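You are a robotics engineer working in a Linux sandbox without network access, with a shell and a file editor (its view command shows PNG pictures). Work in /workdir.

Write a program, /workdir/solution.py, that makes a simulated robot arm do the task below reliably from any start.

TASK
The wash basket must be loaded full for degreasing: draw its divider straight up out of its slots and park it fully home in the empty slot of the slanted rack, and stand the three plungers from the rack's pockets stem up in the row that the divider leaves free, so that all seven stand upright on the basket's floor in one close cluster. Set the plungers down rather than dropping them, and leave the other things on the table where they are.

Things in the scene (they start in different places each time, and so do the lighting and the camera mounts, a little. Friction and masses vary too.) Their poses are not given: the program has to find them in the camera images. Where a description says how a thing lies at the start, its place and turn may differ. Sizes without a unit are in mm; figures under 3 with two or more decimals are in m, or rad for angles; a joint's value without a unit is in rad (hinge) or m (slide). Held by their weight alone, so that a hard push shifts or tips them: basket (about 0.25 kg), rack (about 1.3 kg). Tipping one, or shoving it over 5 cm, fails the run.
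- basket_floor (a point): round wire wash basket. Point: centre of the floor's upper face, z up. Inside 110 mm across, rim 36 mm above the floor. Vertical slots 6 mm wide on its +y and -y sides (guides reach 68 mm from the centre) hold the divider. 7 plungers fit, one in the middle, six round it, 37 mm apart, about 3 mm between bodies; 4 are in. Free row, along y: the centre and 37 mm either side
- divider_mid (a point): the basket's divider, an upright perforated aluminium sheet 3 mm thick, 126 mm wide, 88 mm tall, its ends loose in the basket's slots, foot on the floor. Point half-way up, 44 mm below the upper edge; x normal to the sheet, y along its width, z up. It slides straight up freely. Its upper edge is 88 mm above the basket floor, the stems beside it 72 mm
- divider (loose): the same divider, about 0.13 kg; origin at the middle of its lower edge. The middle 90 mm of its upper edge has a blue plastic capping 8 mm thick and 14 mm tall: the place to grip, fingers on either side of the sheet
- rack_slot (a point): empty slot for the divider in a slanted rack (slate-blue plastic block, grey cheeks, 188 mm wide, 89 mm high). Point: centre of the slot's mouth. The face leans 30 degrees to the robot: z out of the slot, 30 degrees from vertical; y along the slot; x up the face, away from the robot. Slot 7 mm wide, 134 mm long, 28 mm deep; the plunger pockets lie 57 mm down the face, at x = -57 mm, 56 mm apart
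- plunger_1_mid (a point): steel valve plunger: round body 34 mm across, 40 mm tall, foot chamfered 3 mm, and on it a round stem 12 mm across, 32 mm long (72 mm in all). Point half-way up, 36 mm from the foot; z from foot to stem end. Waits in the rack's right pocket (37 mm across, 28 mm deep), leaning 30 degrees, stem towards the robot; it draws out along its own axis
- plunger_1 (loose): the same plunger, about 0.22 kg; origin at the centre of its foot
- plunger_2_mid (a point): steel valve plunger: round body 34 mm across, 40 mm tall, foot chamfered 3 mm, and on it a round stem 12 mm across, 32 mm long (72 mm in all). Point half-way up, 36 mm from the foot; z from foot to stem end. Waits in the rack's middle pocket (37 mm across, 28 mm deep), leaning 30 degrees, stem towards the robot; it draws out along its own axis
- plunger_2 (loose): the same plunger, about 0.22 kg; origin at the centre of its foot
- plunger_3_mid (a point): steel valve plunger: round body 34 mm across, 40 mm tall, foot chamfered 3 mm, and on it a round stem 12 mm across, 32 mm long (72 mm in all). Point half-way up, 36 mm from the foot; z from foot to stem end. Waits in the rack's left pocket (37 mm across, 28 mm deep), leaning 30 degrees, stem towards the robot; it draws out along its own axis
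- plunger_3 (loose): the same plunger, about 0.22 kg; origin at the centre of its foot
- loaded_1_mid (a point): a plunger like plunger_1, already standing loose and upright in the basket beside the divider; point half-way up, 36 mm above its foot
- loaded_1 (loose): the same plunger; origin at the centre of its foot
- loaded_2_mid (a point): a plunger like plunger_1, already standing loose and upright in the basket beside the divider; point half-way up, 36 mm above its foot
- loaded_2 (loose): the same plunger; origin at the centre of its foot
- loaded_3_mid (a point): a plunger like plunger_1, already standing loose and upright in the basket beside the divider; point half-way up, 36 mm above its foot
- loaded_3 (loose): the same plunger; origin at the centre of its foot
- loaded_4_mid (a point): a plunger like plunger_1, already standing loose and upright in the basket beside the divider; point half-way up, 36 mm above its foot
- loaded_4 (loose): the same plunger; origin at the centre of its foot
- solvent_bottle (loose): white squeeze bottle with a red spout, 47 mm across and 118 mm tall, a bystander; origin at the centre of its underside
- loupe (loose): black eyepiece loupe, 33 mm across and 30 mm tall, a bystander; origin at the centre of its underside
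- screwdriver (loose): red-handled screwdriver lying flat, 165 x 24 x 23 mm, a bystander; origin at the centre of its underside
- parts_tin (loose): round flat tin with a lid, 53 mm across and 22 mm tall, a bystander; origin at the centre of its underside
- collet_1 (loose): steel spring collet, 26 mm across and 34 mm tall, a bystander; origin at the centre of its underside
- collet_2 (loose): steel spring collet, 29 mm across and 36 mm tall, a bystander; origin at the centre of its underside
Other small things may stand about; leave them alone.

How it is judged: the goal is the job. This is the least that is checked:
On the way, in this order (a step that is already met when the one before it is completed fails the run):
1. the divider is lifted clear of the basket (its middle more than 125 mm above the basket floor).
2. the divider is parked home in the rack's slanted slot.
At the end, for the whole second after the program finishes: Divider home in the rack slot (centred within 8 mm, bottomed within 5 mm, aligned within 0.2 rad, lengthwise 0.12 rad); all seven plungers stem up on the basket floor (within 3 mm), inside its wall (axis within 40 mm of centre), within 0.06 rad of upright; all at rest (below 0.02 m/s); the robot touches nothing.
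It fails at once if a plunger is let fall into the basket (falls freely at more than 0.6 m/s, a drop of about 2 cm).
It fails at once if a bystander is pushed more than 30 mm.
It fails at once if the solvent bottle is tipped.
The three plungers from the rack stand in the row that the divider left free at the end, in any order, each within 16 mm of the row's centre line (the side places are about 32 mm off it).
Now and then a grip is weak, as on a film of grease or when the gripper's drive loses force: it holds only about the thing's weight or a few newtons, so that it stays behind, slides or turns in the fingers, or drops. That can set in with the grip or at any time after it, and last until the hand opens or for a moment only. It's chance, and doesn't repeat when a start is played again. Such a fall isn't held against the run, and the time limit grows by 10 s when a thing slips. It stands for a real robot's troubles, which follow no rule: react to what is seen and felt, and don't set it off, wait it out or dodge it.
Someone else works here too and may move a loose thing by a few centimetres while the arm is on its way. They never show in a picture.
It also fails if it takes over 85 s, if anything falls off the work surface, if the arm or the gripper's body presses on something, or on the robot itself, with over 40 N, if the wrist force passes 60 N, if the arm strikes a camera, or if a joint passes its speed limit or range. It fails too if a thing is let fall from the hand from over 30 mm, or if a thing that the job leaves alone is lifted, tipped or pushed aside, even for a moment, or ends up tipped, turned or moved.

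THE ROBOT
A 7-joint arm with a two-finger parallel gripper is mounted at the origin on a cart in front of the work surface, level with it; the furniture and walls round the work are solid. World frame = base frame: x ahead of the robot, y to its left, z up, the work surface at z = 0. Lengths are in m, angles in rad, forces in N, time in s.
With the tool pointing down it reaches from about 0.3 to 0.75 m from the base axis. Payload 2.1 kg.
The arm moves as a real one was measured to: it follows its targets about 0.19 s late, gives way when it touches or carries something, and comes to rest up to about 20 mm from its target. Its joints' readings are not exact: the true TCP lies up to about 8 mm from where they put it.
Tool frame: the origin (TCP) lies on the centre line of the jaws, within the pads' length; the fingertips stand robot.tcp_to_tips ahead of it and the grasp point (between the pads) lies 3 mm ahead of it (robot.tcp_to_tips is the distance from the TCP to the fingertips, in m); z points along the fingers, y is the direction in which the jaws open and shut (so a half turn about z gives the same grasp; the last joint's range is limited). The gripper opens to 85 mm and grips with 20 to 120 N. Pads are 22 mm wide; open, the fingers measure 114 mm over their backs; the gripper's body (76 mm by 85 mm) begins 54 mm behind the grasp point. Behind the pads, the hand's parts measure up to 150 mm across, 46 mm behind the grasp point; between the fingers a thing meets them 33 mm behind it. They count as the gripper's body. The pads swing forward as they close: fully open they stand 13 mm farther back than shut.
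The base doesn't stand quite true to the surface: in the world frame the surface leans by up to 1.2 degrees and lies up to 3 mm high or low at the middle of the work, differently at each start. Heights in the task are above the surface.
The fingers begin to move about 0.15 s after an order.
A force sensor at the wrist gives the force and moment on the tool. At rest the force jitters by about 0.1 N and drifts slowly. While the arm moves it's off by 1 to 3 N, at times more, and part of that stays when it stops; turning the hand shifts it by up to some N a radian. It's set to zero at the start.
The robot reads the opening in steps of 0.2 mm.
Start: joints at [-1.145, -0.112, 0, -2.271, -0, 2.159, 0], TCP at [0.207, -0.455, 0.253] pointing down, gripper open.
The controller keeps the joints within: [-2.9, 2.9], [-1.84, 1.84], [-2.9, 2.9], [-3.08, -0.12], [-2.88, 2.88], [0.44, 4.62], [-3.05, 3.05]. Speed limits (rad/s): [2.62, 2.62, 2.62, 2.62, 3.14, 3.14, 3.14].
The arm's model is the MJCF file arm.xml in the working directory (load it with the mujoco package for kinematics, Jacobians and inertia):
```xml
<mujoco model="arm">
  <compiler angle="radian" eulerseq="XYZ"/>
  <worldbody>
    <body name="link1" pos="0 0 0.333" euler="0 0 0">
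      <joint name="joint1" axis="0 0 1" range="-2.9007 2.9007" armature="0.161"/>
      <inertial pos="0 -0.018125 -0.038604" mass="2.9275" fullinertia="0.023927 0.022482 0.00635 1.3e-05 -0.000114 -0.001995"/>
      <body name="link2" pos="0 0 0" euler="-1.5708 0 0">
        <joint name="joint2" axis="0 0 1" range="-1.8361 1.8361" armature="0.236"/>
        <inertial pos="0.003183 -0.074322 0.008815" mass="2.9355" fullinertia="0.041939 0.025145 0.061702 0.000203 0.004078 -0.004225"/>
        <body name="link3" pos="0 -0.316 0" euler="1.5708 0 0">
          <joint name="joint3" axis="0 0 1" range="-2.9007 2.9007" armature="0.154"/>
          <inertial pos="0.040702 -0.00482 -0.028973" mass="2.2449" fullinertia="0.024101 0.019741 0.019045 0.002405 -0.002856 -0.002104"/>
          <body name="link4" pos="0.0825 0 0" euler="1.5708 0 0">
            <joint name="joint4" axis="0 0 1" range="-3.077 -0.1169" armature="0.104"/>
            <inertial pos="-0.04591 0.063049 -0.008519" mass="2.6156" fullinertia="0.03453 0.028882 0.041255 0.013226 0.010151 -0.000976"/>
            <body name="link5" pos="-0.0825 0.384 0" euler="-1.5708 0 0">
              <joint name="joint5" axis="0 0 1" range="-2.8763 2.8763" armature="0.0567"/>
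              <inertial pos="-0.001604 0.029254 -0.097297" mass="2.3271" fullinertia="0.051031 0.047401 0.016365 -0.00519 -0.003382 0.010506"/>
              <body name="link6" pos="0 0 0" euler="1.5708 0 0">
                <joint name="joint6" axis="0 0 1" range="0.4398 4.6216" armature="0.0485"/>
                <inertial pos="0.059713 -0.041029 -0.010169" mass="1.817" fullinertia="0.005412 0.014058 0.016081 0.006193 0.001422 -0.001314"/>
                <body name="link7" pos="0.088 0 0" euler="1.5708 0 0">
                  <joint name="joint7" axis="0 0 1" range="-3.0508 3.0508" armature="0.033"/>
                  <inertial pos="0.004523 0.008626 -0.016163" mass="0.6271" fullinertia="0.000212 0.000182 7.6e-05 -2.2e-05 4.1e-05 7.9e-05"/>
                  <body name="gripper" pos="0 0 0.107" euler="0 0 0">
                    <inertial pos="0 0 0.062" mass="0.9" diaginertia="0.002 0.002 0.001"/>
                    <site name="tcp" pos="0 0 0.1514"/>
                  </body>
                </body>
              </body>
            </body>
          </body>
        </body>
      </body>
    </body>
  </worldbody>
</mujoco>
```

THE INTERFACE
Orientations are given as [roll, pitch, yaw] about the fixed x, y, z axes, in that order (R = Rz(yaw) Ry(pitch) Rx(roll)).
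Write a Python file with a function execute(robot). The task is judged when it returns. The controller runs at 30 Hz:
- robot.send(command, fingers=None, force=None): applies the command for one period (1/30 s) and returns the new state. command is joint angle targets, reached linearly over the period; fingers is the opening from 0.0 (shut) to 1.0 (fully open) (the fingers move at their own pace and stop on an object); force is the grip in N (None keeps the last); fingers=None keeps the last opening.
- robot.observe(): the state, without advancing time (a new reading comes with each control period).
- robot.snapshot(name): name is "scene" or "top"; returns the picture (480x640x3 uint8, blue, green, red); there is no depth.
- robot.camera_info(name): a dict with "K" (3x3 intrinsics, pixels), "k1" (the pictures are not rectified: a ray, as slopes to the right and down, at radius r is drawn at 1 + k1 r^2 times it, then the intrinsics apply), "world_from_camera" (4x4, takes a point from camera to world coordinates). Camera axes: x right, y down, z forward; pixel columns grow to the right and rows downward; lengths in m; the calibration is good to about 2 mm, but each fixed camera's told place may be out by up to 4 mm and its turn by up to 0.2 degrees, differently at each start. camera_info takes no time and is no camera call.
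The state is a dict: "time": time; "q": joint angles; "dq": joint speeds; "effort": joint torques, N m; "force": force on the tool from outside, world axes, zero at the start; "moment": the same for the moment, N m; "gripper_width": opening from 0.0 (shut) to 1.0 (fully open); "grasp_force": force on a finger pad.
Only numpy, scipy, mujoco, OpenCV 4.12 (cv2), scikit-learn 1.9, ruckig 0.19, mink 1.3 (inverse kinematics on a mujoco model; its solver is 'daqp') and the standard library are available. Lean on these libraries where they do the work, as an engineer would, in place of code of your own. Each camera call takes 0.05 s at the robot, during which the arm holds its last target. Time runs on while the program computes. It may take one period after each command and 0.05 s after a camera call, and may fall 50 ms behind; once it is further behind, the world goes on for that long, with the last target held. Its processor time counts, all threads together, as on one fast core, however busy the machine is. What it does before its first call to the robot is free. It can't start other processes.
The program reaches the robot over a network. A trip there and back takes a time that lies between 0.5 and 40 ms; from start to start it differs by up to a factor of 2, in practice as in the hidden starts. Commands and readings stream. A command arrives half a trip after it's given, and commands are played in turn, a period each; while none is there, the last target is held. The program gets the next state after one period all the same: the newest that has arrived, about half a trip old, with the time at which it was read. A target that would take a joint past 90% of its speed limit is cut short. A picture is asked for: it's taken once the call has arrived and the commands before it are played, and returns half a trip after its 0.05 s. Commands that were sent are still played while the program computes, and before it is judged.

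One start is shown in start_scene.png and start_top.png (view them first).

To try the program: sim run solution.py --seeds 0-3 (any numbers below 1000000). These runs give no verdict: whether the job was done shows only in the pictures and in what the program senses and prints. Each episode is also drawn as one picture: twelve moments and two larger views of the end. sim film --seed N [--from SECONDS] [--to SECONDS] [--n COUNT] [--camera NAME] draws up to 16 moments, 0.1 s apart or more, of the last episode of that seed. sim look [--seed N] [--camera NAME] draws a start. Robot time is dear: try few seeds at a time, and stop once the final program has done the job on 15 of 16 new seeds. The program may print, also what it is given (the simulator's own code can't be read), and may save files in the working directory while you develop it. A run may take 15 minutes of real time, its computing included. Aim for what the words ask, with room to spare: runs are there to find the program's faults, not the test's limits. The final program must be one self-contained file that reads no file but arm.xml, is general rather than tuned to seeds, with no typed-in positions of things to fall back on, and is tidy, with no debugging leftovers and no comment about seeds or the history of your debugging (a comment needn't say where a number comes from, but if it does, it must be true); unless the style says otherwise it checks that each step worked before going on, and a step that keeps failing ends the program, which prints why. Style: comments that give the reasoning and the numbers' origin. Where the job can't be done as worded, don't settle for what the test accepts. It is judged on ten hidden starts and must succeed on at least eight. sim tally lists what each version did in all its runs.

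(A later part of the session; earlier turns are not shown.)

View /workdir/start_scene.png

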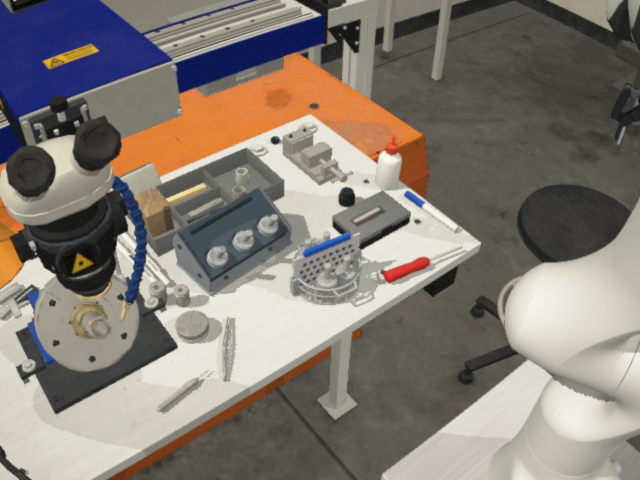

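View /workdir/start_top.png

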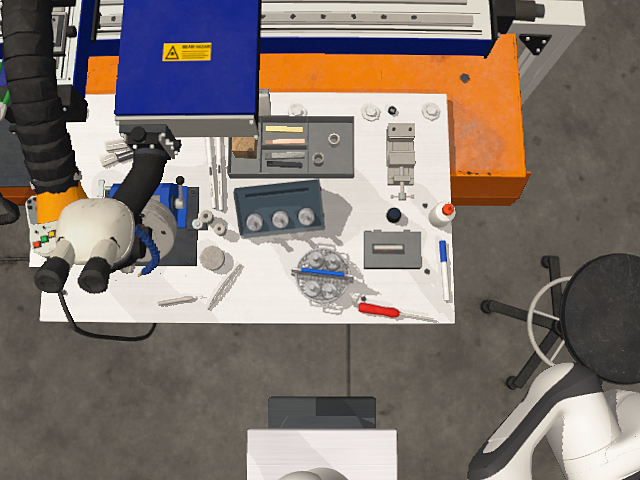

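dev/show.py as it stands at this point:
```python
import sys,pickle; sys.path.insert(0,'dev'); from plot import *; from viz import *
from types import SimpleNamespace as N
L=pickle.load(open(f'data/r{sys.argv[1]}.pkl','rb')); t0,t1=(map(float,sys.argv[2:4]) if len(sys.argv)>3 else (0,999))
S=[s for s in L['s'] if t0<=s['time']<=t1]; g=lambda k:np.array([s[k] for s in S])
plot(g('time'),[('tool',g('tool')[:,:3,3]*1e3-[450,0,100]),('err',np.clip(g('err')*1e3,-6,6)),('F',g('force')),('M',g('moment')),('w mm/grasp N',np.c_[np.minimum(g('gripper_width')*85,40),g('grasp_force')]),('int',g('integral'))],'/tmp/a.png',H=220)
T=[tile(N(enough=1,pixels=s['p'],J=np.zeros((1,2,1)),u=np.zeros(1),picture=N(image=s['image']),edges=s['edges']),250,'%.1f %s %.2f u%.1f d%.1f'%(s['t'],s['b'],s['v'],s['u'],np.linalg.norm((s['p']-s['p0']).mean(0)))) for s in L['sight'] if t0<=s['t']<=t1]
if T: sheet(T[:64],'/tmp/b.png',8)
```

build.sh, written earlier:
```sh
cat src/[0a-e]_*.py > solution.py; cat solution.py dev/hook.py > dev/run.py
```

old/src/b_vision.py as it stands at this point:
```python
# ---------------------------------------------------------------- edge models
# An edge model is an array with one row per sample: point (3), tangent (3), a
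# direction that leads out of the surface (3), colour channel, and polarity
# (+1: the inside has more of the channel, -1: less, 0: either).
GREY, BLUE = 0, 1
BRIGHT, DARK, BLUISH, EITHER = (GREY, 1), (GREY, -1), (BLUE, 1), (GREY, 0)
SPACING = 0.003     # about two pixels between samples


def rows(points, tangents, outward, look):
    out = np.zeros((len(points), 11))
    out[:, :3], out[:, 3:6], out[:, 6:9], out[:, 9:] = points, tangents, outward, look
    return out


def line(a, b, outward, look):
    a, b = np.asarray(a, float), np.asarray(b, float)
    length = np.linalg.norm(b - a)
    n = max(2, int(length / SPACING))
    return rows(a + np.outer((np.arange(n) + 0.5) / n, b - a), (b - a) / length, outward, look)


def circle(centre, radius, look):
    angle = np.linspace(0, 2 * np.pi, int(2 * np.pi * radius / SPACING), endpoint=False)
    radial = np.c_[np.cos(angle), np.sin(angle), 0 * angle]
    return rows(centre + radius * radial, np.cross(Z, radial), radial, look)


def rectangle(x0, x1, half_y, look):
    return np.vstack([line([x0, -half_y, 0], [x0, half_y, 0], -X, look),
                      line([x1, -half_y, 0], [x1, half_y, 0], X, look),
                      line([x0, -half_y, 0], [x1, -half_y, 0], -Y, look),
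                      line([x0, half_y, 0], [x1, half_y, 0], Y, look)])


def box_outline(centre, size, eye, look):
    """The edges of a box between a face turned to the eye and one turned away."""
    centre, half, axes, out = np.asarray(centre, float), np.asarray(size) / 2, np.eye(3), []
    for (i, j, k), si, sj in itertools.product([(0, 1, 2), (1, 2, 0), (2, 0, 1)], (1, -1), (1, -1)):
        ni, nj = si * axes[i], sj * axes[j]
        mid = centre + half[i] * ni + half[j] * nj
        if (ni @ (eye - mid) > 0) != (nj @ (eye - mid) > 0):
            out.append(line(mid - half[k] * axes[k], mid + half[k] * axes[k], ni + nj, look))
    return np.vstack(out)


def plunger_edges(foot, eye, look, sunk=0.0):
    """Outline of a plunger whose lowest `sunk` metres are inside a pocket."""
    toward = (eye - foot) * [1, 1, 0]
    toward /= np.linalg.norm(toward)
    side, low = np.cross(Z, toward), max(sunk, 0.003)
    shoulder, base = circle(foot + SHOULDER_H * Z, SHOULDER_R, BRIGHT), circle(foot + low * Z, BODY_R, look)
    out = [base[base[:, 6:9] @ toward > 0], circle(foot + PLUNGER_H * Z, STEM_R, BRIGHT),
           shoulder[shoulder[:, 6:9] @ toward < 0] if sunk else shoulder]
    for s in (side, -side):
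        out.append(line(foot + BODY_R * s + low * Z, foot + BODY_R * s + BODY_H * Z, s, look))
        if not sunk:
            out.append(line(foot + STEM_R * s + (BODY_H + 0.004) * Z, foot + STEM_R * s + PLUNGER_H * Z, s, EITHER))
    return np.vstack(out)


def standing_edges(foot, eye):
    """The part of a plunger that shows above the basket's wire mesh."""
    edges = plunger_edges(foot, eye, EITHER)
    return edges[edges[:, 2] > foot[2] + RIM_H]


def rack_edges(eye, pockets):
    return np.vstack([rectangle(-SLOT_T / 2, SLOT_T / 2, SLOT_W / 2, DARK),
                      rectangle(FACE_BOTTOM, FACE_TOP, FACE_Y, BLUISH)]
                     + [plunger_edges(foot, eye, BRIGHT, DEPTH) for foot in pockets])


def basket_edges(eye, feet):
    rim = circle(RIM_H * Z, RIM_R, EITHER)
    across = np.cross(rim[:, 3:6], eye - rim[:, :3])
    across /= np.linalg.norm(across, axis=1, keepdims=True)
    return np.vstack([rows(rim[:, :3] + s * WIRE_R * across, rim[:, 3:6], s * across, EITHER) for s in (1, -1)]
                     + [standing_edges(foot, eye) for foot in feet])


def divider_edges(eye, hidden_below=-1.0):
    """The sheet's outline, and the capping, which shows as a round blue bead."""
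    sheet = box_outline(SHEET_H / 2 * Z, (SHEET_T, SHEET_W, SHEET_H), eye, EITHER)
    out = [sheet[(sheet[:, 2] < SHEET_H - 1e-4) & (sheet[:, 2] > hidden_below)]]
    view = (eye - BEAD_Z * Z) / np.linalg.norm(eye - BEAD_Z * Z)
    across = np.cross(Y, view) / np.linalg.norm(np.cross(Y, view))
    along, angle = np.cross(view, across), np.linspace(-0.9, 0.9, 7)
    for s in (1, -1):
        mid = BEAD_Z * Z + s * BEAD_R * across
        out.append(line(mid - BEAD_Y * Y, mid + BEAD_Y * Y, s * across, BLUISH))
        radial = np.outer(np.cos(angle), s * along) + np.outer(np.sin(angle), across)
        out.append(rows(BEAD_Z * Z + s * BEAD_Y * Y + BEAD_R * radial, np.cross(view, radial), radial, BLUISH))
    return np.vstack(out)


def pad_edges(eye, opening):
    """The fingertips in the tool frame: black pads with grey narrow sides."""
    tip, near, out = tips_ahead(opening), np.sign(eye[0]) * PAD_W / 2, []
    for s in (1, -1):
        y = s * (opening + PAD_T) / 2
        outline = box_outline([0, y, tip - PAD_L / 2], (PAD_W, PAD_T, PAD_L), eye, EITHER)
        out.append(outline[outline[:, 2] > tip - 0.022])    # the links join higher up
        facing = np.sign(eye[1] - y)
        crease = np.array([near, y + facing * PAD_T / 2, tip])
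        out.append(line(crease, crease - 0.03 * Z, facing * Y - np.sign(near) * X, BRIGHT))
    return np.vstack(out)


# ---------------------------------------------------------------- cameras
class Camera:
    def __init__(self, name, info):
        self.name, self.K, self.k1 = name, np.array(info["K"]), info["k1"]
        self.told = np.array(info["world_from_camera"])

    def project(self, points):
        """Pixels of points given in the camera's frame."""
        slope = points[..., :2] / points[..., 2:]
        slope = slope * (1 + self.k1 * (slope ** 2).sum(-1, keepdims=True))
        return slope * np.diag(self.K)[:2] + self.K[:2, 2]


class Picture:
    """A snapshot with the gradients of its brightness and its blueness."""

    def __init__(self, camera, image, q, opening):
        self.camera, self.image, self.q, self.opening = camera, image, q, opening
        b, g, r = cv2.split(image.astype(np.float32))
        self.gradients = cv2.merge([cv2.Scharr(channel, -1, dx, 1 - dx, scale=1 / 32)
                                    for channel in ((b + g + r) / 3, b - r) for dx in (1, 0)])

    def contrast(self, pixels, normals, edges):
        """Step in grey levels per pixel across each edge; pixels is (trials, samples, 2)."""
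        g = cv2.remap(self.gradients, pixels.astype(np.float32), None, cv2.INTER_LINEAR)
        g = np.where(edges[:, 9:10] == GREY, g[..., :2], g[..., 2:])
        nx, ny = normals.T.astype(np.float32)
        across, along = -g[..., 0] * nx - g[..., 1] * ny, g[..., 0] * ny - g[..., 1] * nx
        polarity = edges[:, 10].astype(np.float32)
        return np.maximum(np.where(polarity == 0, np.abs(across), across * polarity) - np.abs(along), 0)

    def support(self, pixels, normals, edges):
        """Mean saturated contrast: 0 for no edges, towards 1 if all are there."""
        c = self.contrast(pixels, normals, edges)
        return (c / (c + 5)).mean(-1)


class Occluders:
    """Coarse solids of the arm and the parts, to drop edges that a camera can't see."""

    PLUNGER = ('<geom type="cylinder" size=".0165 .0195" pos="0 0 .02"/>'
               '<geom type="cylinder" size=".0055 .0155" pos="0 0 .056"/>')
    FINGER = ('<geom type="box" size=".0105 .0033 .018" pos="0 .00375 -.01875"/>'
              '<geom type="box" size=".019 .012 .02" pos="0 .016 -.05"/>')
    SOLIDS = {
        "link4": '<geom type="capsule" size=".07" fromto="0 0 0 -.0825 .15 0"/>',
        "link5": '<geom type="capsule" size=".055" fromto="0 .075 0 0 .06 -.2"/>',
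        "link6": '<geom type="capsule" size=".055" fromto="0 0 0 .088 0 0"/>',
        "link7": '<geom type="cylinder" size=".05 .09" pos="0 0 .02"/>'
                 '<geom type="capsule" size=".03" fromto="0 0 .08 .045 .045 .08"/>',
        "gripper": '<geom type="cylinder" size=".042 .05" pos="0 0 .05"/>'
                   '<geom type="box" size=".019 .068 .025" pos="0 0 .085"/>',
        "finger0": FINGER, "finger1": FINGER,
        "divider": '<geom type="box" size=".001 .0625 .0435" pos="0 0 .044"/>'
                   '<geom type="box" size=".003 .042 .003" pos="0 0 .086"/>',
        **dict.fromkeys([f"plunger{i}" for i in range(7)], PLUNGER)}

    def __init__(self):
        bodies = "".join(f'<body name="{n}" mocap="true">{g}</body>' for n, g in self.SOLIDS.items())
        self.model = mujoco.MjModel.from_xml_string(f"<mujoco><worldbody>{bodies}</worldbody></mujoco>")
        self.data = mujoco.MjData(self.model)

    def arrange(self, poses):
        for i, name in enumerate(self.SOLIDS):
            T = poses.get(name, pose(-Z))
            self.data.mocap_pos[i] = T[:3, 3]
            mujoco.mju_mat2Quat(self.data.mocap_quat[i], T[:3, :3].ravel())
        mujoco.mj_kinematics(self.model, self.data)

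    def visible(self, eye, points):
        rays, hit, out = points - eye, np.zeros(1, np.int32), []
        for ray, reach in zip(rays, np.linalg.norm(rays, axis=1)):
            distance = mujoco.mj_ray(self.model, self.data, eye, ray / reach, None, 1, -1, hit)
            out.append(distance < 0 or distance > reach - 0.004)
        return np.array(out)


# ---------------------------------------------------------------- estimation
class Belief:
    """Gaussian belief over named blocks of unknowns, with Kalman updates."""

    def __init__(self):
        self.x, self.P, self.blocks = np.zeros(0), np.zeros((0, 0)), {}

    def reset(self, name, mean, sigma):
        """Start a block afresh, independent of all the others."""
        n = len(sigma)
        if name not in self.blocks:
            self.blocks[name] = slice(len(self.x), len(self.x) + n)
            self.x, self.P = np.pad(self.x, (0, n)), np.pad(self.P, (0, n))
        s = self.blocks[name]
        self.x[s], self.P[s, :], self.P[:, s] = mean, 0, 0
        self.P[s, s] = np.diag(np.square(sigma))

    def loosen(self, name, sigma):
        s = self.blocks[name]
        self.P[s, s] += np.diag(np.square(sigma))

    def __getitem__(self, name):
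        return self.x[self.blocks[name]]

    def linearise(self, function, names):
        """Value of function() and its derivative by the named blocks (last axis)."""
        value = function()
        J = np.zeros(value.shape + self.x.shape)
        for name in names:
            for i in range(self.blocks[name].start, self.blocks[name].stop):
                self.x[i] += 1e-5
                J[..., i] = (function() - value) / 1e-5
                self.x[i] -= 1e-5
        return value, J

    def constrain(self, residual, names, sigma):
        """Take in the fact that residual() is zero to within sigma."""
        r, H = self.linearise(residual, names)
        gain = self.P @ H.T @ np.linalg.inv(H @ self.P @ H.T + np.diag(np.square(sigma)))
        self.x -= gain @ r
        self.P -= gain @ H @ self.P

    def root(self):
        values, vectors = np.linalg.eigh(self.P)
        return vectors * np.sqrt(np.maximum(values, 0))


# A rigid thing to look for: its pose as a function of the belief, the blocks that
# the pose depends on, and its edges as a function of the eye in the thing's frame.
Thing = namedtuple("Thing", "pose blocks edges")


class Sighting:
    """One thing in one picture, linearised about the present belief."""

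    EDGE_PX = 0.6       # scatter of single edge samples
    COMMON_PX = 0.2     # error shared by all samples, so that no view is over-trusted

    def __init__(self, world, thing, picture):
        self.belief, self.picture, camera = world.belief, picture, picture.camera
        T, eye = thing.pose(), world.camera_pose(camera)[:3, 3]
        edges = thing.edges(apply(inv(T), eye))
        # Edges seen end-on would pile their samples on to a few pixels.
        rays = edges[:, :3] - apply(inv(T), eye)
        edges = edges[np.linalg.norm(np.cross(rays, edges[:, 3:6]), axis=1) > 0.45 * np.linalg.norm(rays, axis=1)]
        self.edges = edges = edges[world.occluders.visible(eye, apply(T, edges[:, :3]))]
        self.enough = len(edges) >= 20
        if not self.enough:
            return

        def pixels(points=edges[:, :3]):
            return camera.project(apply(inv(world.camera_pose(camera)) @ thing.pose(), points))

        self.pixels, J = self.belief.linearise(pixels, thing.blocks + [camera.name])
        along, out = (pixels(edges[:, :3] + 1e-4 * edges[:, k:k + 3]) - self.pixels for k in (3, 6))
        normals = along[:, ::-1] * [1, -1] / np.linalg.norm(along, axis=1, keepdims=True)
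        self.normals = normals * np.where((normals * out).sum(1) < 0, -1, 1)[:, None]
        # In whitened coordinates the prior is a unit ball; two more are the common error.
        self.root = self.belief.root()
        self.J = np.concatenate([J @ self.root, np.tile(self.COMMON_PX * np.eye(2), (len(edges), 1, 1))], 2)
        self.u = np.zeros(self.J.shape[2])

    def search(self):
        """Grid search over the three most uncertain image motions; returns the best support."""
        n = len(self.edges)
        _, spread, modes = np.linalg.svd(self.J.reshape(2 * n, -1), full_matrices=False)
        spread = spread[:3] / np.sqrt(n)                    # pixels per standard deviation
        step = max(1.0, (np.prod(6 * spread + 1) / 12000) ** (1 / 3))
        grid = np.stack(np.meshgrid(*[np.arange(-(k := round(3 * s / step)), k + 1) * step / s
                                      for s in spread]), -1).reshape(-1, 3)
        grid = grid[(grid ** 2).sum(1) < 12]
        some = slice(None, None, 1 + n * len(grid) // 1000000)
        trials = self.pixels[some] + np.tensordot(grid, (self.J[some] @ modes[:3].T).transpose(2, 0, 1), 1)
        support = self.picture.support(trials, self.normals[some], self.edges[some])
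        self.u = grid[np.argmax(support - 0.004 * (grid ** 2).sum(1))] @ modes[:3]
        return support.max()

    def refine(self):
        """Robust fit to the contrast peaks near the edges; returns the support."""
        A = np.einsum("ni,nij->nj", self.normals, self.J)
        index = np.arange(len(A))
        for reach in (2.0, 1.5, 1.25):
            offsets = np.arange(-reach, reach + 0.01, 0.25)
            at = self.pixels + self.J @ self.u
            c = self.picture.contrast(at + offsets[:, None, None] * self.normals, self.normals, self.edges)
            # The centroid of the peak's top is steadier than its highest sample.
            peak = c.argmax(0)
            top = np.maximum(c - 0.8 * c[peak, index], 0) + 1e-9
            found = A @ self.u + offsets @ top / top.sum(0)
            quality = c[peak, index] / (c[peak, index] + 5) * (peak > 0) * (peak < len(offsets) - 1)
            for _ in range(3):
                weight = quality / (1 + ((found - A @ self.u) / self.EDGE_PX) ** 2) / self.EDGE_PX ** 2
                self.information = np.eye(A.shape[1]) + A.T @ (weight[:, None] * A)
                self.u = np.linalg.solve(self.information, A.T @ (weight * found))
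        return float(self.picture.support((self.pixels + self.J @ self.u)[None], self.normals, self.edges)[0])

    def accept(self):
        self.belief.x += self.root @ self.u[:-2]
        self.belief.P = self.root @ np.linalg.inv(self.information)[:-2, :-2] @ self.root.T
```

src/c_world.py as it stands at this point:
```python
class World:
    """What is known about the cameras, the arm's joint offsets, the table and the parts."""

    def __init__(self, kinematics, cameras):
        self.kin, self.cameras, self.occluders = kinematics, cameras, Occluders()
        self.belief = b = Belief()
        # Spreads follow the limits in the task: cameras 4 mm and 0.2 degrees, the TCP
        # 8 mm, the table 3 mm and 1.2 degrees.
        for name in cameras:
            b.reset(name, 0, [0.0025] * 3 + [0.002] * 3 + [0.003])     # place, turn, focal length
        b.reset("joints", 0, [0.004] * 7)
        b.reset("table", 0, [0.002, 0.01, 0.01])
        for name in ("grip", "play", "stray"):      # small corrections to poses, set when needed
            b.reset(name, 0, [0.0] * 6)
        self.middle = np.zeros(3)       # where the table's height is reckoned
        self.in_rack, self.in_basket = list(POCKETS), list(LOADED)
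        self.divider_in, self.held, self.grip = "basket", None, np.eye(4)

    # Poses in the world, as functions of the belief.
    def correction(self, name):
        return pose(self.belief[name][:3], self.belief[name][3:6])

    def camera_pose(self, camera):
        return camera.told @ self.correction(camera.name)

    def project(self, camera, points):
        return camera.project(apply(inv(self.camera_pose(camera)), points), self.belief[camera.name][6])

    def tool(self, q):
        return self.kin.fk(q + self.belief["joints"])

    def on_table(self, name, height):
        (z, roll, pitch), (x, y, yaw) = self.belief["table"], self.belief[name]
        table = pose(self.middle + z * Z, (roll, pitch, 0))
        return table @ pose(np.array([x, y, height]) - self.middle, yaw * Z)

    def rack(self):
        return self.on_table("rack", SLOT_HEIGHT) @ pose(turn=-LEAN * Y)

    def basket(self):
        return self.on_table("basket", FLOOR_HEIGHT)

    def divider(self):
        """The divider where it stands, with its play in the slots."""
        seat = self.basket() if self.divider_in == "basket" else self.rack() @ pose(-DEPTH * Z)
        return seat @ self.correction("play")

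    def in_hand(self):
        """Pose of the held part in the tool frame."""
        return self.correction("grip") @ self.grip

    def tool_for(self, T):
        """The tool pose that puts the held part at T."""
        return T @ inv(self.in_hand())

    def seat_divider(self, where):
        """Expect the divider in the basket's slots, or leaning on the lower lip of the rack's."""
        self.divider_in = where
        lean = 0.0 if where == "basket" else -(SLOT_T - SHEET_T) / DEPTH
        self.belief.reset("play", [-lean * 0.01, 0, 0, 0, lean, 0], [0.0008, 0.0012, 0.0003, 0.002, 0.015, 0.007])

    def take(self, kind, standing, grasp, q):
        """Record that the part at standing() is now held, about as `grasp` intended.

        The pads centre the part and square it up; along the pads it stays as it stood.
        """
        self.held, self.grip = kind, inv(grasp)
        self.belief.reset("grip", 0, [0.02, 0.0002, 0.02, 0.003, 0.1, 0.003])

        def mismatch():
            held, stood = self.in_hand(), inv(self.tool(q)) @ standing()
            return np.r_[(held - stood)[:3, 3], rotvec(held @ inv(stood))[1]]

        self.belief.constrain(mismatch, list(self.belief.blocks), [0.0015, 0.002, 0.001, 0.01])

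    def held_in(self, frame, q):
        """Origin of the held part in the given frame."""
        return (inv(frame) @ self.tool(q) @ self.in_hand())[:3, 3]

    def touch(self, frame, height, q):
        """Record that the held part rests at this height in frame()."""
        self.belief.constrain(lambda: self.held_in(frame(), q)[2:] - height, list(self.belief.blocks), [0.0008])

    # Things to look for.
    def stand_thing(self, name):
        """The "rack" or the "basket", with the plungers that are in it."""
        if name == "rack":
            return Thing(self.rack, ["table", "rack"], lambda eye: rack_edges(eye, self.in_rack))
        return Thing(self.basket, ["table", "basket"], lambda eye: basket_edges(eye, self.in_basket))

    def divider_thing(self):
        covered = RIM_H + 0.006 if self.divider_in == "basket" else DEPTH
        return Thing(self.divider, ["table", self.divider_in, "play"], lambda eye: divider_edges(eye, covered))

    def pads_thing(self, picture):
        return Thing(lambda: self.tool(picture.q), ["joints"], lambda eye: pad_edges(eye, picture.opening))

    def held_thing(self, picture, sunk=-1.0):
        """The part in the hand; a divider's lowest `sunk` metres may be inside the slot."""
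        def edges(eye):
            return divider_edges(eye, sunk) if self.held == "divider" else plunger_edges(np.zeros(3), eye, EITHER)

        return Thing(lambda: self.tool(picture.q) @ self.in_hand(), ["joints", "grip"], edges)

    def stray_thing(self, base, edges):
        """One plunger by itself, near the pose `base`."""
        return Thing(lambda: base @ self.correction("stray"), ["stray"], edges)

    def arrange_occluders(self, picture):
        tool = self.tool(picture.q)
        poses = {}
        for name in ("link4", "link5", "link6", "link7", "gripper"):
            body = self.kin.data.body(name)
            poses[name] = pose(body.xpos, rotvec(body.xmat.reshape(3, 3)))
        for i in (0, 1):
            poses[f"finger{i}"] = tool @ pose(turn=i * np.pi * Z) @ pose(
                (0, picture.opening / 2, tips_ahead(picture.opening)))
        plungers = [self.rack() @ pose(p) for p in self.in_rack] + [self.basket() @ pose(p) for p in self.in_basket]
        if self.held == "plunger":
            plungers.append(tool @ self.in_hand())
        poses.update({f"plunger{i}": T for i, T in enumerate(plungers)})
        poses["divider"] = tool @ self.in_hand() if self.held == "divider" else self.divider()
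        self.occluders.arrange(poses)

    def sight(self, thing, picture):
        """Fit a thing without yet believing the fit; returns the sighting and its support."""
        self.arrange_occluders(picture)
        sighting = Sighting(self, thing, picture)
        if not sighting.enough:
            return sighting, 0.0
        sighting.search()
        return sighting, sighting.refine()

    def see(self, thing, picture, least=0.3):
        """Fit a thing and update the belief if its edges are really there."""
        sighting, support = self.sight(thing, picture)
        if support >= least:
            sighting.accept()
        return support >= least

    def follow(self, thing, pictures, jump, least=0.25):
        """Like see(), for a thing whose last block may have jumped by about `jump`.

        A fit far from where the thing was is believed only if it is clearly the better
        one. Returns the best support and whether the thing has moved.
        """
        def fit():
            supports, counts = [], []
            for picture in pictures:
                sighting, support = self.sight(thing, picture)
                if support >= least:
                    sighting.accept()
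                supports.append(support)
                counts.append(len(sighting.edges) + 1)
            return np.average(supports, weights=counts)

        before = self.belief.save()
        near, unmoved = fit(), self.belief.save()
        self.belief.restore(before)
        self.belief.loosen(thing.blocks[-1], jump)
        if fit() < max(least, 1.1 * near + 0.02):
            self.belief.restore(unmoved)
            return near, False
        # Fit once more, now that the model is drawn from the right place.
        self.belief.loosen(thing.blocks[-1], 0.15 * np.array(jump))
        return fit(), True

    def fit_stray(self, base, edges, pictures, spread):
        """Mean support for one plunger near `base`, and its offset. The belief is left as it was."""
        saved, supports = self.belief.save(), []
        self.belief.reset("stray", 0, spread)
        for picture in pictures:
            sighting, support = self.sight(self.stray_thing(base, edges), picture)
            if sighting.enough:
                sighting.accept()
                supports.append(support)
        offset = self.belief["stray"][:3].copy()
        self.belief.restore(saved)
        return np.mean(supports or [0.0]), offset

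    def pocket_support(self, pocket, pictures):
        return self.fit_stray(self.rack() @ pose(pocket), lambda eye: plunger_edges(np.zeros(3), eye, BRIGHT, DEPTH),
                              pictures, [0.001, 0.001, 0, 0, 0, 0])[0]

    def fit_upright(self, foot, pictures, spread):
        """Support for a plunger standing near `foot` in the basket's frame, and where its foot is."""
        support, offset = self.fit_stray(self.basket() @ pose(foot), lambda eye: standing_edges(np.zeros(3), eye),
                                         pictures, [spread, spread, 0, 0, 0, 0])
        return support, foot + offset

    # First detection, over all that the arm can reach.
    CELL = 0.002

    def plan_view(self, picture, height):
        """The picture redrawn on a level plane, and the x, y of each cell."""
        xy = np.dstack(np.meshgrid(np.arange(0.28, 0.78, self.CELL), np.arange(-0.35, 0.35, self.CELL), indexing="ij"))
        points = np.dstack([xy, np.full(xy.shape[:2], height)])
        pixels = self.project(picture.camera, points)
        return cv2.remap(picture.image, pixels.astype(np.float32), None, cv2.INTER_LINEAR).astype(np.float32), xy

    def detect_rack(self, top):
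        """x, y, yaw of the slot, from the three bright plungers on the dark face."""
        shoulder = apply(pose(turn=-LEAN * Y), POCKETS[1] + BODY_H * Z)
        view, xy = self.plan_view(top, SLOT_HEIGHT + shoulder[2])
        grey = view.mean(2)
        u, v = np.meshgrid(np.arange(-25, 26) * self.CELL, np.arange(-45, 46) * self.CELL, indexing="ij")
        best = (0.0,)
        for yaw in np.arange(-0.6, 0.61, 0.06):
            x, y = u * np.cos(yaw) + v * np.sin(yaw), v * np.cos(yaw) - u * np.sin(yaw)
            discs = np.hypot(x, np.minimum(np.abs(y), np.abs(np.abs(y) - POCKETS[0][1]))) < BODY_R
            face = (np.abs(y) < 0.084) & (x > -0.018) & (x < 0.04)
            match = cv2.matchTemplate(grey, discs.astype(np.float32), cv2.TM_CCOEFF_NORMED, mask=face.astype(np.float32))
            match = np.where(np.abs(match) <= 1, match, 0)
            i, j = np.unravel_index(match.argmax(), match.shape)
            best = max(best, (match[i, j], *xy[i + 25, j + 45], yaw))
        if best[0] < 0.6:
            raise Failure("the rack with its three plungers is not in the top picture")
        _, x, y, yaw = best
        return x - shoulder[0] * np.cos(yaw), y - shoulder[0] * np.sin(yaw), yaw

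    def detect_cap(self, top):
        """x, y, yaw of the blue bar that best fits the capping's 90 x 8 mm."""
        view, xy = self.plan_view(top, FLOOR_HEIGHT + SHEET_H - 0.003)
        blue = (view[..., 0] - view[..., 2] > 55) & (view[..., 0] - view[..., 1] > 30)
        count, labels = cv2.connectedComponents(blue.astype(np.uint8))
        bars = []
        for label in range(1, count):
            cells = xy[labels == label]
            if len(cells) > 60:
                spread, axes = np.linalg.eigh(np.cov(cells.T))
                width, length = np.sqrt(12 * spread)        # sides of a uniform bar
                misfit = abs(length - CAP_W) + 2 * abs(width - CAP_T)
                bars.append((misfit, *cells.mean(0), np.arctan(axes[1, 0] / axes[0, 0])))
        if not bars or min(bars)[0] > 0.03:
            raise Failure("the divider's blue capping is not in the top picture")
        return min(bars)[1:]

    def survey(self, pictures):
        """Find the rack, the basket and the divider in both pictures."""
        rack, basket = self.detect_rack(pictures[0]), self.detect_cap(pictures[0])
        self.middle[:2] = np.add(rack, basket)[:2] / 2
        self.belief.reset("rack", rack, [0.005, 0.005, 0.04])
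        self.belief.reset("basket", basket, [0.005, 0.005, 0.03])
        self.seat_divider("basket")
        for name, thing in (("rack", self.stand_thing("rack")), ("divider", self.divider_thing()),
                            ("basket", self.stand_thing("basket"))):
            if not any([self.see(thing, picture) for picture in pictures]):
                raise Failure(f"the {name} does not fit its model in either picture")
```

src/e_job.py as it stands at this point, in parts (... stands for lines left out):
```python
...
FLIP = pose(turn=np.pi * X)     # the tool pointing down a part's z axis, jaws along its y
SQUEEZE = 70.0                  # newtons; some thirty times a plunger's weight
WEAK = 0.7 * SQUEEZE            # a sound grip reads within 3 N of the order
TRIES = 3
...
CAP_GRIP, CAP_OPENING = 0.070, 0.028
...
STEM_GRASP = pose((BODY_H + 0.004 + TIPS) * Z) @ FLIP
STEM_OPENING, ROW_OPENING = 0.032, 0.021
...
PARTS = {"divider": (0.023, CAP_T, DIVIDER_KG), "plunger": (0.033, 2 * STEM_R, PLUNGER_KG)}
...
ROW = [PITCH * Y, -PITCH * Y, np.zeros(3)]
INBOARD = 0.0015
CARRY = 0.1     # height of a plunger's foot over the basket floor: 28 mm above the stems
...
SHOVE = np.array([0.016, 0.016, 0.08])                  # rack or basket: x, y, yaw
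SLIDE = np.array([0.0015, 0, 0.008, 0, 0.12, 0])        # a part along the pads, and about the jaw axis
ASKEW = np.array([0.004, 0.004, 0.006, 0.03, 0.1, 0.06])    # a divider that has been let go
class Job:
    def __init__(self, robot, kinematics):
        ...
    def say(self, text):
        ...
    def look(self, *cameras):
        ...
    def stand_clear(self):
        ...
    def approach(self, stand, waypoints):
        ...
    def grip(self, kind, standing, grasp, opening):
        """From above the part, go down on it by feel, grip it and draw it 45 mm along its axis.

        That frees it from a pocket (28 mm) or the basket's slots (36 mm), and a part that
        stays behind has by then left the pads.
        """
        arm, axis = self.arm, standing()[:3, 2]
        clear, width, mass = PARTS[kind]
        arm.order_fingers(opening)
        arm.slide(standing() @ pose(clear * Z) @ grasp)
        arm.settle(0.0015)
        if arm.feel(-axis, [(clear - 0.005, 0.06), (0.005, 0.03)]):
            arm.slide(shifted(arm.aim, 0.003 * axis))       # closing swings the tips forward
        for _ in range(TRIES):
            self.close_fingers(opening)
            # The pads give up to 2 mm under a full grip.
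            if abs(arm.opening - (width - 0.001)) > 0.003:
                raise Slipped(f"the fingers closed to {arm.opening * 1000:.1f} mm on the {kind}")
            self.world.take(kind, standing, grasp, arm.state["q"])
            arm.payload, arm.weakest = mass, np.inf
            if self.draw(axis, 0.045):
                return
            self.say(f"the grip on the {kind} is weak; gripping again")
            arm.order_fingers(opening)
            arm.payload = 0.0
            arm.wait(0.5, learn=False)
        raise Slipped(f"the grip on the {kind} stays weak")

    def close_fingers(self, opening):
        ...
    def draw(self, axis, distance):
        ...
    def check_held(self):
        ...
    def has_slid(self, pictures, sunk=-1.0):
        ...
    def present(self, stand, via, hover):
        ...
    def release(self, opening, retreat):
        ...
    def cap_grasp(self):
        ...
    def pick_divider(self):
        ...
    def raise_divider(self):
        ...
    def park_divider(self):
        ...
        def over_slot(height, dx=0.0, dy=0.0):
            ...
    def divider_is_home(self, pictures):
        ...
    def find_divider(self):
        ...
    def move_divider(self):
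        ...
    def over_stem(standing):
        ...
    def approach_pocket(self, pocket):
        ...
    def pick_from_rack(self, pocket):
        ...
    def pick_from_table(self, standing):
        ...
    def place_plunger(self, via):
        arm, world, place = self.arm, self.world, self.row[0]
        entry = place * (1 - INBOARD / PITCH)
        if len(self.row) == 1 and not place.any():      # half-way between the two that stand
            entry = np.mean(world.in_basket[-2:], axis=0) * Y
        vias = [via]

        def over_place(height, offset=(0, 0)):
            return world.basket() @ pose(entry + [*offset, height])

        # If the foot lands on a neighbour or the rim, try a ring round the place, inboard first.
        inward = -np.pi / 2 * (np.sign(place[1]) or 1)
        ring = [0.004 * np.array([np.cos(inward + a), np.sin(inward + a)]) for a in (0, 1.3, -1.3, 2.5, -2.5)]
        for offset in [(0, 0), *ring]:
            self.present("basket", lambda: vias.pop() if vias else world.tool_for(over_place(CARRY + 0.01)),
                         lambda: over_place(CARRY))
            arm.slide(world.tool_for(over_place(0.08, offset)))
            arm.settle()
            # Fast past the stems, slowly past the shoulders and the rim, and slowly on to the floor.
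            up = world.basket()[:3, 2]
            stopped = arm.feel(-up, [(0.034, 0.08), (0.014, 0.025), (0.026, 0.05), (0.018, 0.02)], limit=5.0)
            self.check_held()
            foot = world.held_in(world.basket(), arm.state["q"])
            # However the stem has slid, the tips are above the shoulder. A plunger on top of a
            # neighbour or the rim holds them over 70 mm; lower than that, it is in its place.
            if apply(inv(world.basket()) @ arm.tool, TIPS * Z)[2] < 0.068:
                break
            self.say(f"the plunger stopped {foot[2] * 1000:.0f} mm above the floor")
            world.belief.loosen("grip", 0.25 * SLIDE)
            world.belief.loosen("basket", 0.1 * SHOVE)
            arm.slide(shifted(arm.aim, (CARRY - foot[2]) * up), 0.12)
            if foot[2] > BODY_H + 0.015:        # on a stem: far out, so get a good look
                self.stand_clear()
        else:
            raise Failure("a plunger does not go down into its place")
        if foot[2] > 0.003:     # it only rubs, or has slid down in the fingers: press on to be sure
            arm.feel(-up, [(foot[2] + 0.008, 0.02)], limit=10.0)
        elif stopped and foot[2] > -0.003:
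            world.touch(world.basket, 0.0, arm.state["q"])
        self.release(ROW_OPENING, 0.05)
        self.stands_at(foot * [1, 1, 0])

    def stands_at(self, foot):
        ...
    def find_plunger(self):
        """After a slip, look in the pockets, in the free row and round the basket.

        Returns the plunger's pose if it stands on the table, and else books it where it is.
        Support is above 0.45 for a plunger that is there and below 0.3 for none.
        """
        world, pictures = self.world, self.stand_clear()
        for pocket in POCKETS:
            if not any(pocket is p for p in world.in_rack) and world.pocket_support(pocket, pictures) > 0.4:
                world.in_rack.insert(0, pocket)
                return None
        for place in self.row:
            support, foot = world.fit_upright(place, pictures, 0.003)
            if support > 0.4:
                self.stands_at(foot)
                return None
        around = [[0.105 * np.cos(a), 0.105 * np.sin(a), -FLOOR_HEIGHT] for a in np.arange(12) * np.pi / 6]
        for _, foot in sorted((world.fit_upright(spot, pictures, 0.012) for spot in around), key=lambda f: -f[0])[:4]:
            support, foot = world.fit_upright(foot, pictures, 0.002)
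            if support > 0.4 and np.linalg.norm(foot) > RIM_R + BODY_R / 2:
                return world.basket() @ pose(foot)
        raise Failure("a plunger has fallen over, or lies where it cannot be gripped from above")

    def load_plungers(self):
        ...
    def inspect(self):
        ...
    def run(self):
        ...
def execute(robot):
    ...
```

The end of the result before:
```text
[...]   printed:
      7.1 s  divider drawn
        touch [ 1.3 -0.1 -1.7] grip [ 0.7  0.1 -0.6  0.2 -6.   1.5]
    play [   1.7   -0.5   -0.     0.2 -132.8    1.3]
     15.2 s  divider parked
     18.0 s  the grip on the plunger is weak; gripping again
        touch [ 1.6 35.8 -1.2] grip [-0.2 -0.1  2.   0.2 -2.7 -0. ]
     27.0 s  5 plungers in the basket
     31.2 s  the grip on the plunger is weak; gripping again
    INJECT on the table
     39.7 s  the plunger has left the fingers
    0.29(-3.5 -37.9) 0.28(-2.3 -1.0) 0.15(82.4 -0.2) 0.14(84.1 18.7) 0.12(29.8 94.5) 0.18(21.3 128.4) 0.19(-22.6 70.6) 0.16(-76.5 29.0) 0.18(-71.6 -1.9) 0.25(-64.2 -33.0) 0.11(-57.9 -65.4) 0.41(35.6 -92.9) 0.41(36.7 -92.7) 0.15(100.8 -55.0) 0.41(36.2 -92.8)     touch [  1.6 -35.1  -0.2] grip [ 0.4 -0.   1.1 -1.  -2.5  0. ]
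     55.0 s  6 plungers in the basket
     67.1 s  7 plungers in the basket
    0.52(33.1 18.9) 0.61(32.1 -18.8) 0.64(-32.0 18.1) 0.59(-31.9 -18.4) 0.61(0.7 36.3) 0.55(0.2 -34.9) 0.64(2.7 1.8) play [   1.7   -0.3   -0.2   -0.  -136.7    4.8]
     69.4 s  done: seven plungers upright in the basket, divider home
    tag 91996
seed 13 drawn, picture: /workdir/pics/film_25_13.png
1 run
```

```bash
cd /workdir; python dev/show.py 91996 15 70; python -c "
import pickle,numpy as np
np.set_printoptions(suppress=True,precision=2)
L=pickle.load(open('data/r91996.pkl','rb'))
for s in L['s']:
    if 17.2<s['time']<18.1 or 30.4<s['time']<31.3: print('%.2f %.0f %.1f'%(s['time'],s['grasp_force'],s['gripper_width']*85),end=' | ')
"
```

View /tmp/a.png

```text
17.23 0 32.0 | 17.27 0 32.0 | 17.30 0 32.0 | 17.33 0 32.0 | 17.37 0 28.4 | 17.40 0 23.6 | 17.43 0 18.8 | 17.47 0 13.8 | 17.50 71 9.8 | 17.53 68 9.8 | 17.57 68 9.8 | 17.60 68 9.8 | 17.63 68 9.8 | 17.67 68 9.8 | 17.70 68 9.8 | 17.73 68 9.8 | 17.77 28 10.8 | 17.80 18 11.2 | 17.83 17 11.2 | 17.87 16 11.2 | 17.90 16 11.2 | 17.93 16 11.2 | 17.97 16 11.2 | 18.00 16 11.2 | 18.03 16 11.2 | 18.07 16 11.2 | 30.43 0 32.0 | 30.46 0 32.0 | 30.49 0 32.0 | 30.52 0 32.0 | 30.56 0 32.0 | 30.59 0 32.0 | 30.62 0 28.4 | 30.66 0 23.6 | 30.69 0 18.8 | 30.73 0 13.8 | 30.76 71 9.8 | 30.79 68 9.8 | 30.82 68 9.8 | 30.86 68 9.8 | 30.89 68 9.8 | 30.93 68 9.8 | 30.96 68 9.8 | 30.99 68 9.8 | 31.02 33 10.8 | 31.06 26 11.0 | 31.09 24 11.0 | 31.12 23 11.0 | 31.16 23 11.0 | 31.19 23 11.0 | 31.23 23 11.0 | 31.26 23 11.0 | 31.29 23 11.0 |
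```

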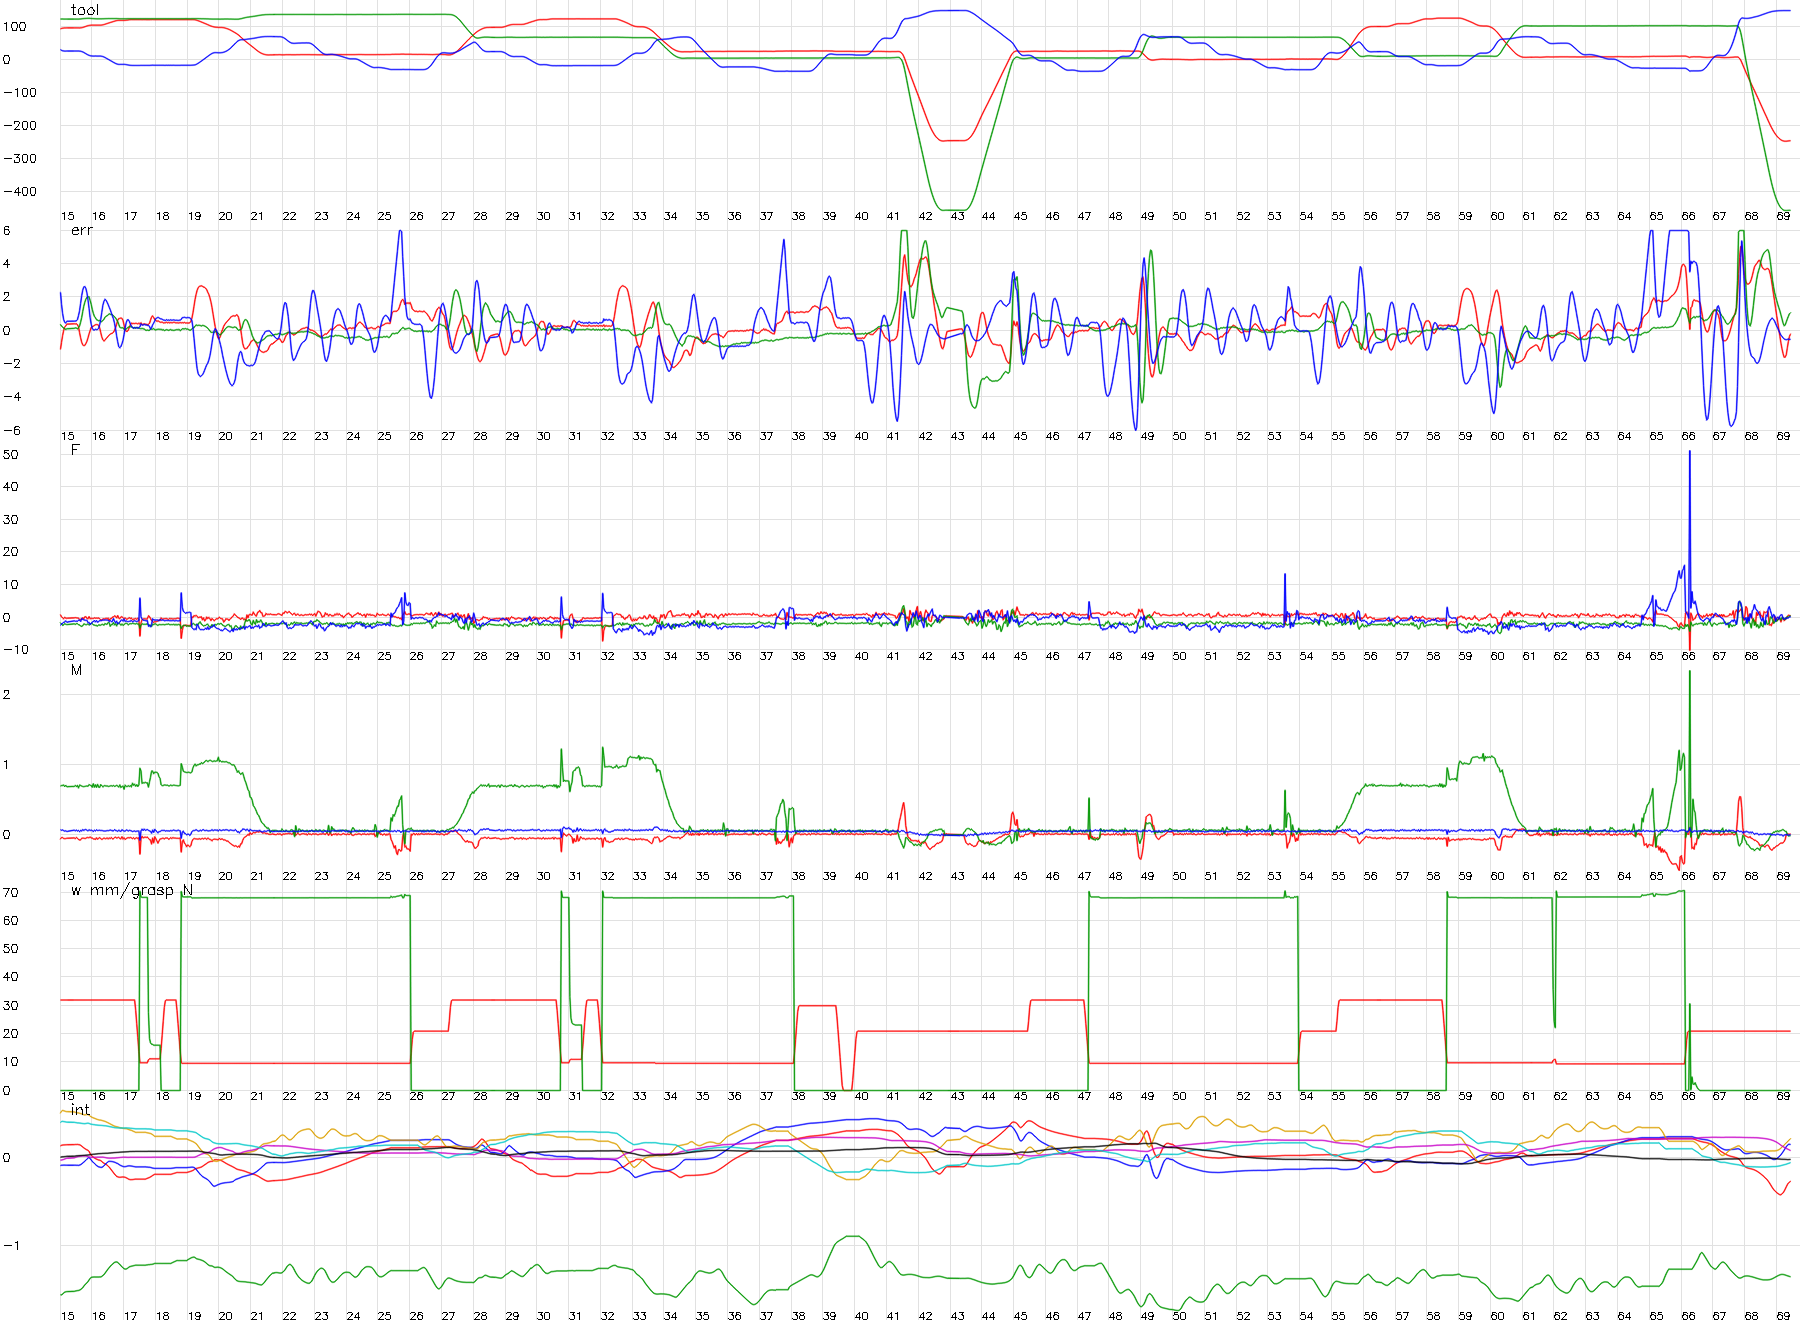

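```bash
cd /workdir; cat > dev/t9.py <<'E'
exec(open('dev/t7.py').read().split('def one')[0])
def var(kind):
    def f(eye):
        e=plunger_edges(np.zeros(3),eye,EITHER if kind!=3 else DARK)
        if kind==0: return e[e[:,2]>RIM_H]
        if kind>=2:
            far=(np.abs(e[:,2]-SHOULDER_Z)<1e-6)&(e[:,6:9]@eye<0); e[far,10]=0 if kind==2 else -1
        return e
    return f
L=pickle.load(open('data/r91996.pkl','rb')); n=[n for b,n,v,_ in L['follow'] if b=='basket' and 42<L['sight'][n]['t']<44][0]; w,ps,t=load(L,n)
for k in range(4):
    o=[]
    for a in np.arange(12)*np.pi/6:
        sp=np.array([.105*np.cos(a),.105*np.sin(a),-FLOOR_HEIGHT]); s,off=w.fit_stray(w.basket()@pose(sp),var(k),ps,[.012,.012,0,0,0,0]); o.append('%.2f(%.0f)'%(s,np.linalg.norm(sp+off)*1e3))
    print(k,*o)
E
python dev/t9.py
```

```text
0 0.15(83) 0.14(86) 0.12(99) 0.18(130) 0.19(74) 0.16(82) 0.18(72) 0.24(72) 0.11(87) 0.42(99) 0.41(100) 0.15(115)
1 0.18(146) 0.19(76) 0.20(99) 0.24(131) 0.21(75) 0.20(84) 0.26(73) 0.27(72) 0.19(87) 0.53(99) 0.53(99) 0.13(115)
2 0.20(146) 0.21(140) 0.20(99) 0.25(131) 0.23(78) 0.23(84) 0.27(72) 0.29(72) 0.19(87) 0.59(99) 0.59(100) 0.13(115)
3 0.18(146) 0.17(140) 0.14(99) 0.33(135) 0.13(110) 0.11(114) 0.16(74) 0.16(73) 0.07(105) 0.57(99) 0.59(99) 0.12(72)
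```

```bash
cd /workdir; python - <<'E'
s=open('src/b_vision.py').read()
s=s.replace('''    """The part of a plunger that shows above the basket's wire mesh."""
    edges = plunger_edges(foot, eye, EITHER)''','''    """The part of a plunger that shows above the basket's wire mesh."""
    edges = plunger_edges(foot, eye, EITHER)''')
open('src/b_vision.py','w').write(s)
s=open('src/c_world.py').read()
s=s.replace('''        support, offset = self.fit_stray(self.basket() @ pose(foot), lambda eye: standing_edges(np.zeros(3), eye),
                                         pictures, [spread, spread, 0, 0, 0, 0])
''','''        def edges(eye):
            on_table = np.linalg.norm(foot) > RIM_R     # then no mesh hides its body
            return plunger_edges(np.zeros(3), eye, EITHER) if on_table else standing_edges(np.zeros(3), eye)

        support, offset = self.fit_stray(self.basket() @ pose(foot), edges, pictures, [spread, spread, 0, 0, 0, 0])
''')
open('src/c_world.py','w').write(s)
s=open('src/e_job.py').read()
s=s.replace('''        arm.order_fingers(opening)
        arm.payload, world.held = 0.0, None''','''        for _ in range(5):      # an arm that still presses would lunge when the fingers open
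            if (arm.tool - arm.aim)[:3, 3] @ axis < 0.001:
                break
            arm.relax(0.1, axis)
        arm.order_fingers(opening)
        arm.payload, world.held = 0.0, None''').replace("limit=10.0","limit=6.0")
s=s.replace('''        if foot[2] > 0.003:     # it only rubs, or has slid down in the fingers: press on to be sure
''','''        if foot[2] > 0.003:     # it only rubs, or has slid down in the fingers: press again to be sure
''')
s=s.replace("Support is above 0.45 for a plunger that is there and below 0.3 for none.","In sample pictures, support was about 0.5 or more for a plunger and below 0.3 for none.")
s=s.replace('''        for _, foot in sorted((world.fit_upright(spot, pictures, 0.012) for spot in around), key=lambda f: -f[0])[:4]:
''','''        fits = [world.fit_upright(spot, pictures, 0.012) for spot in around]
        for _, foot in sorted(fits, key=lambda fit: -fit[0])[:4]:
''')
open('src/e_job.py','w').write(s)
E
cat > dev/f2.py <<'E'

_n={'pl':0}
_feel=Arm.feel
def _fe(self,axis,legs,limit=4.0):
    w=self.world
    if w.held=='plunger' and len(legs)>1:
        _n['pl']+=1
        if _n['pl']==1:
            print('INJECT unseen slide'); w.grip=pose(-.007*Z)@w.grip; self.slide(shifted(self.aim,.007*axis)); self.settle()
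        if _n['pl']==2:
            print('INJECT drop from 80 mm'); self.order_fingers(.015); self.wait(.6); self.order_fingers(0,SQUEEZE)
    return _feel(self,axis,legs,limit)
Arm.feel=_fe
E
sh dev/build.sh; cat dev/run.py dev/f2.py > dev/run2.py; mv data/r*.pkl old/; sim run dev/run2.py --seeds 16
```

```text
seed 16: ran (58.08 s, 0.63 s of it while the program computed)
  peaks (forces smoothed over 0.04 s; joint_speed as a share of its limit): {'wrist_N': 14.03, 'joint_speed': 0.58}
  printed:
      7.2 s  divider drawn
        touch [ 1.   0.2 -1.7] grip [-0.1  0.1 -0.3 -0.9 -1.  -0.4]
    play [   1.6    0.3   -0.     0.1 -136.3    1.3]
     15.3 s  divider parked
    INJECT unseen slide
     26.9 s  5 plungers in the basket
    INJECT drop from 80 mm
     37.6 s  the plunger has left the fingers
    0.59(3.7 -34.2)  40.9 s  6 plungers in the basket
        touch [ 1.4  2.  -1.8] grip [ 0.3 -0.1  1.3 -0.1  0.6 -0. ]
     54.2 s  7 plungers in the basket
    0.64(32.0 18.4) 0.56(33.8 -17.6) 0.67(-31.6 19.2) 0.63(-33.8 -15.6) 0.64(0.8 37.0) 0.64(4.2 -33.9) 0.67(0.4 2.5) play [   1.5    0.4   -0.     0.  -136.7    2.5]
     56.4 s  done: seven plungers upright in the basket, divider home
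    tag 26440
seed 16 drawn, picture: /workdir/pics/film_26_16.png
1 run
```

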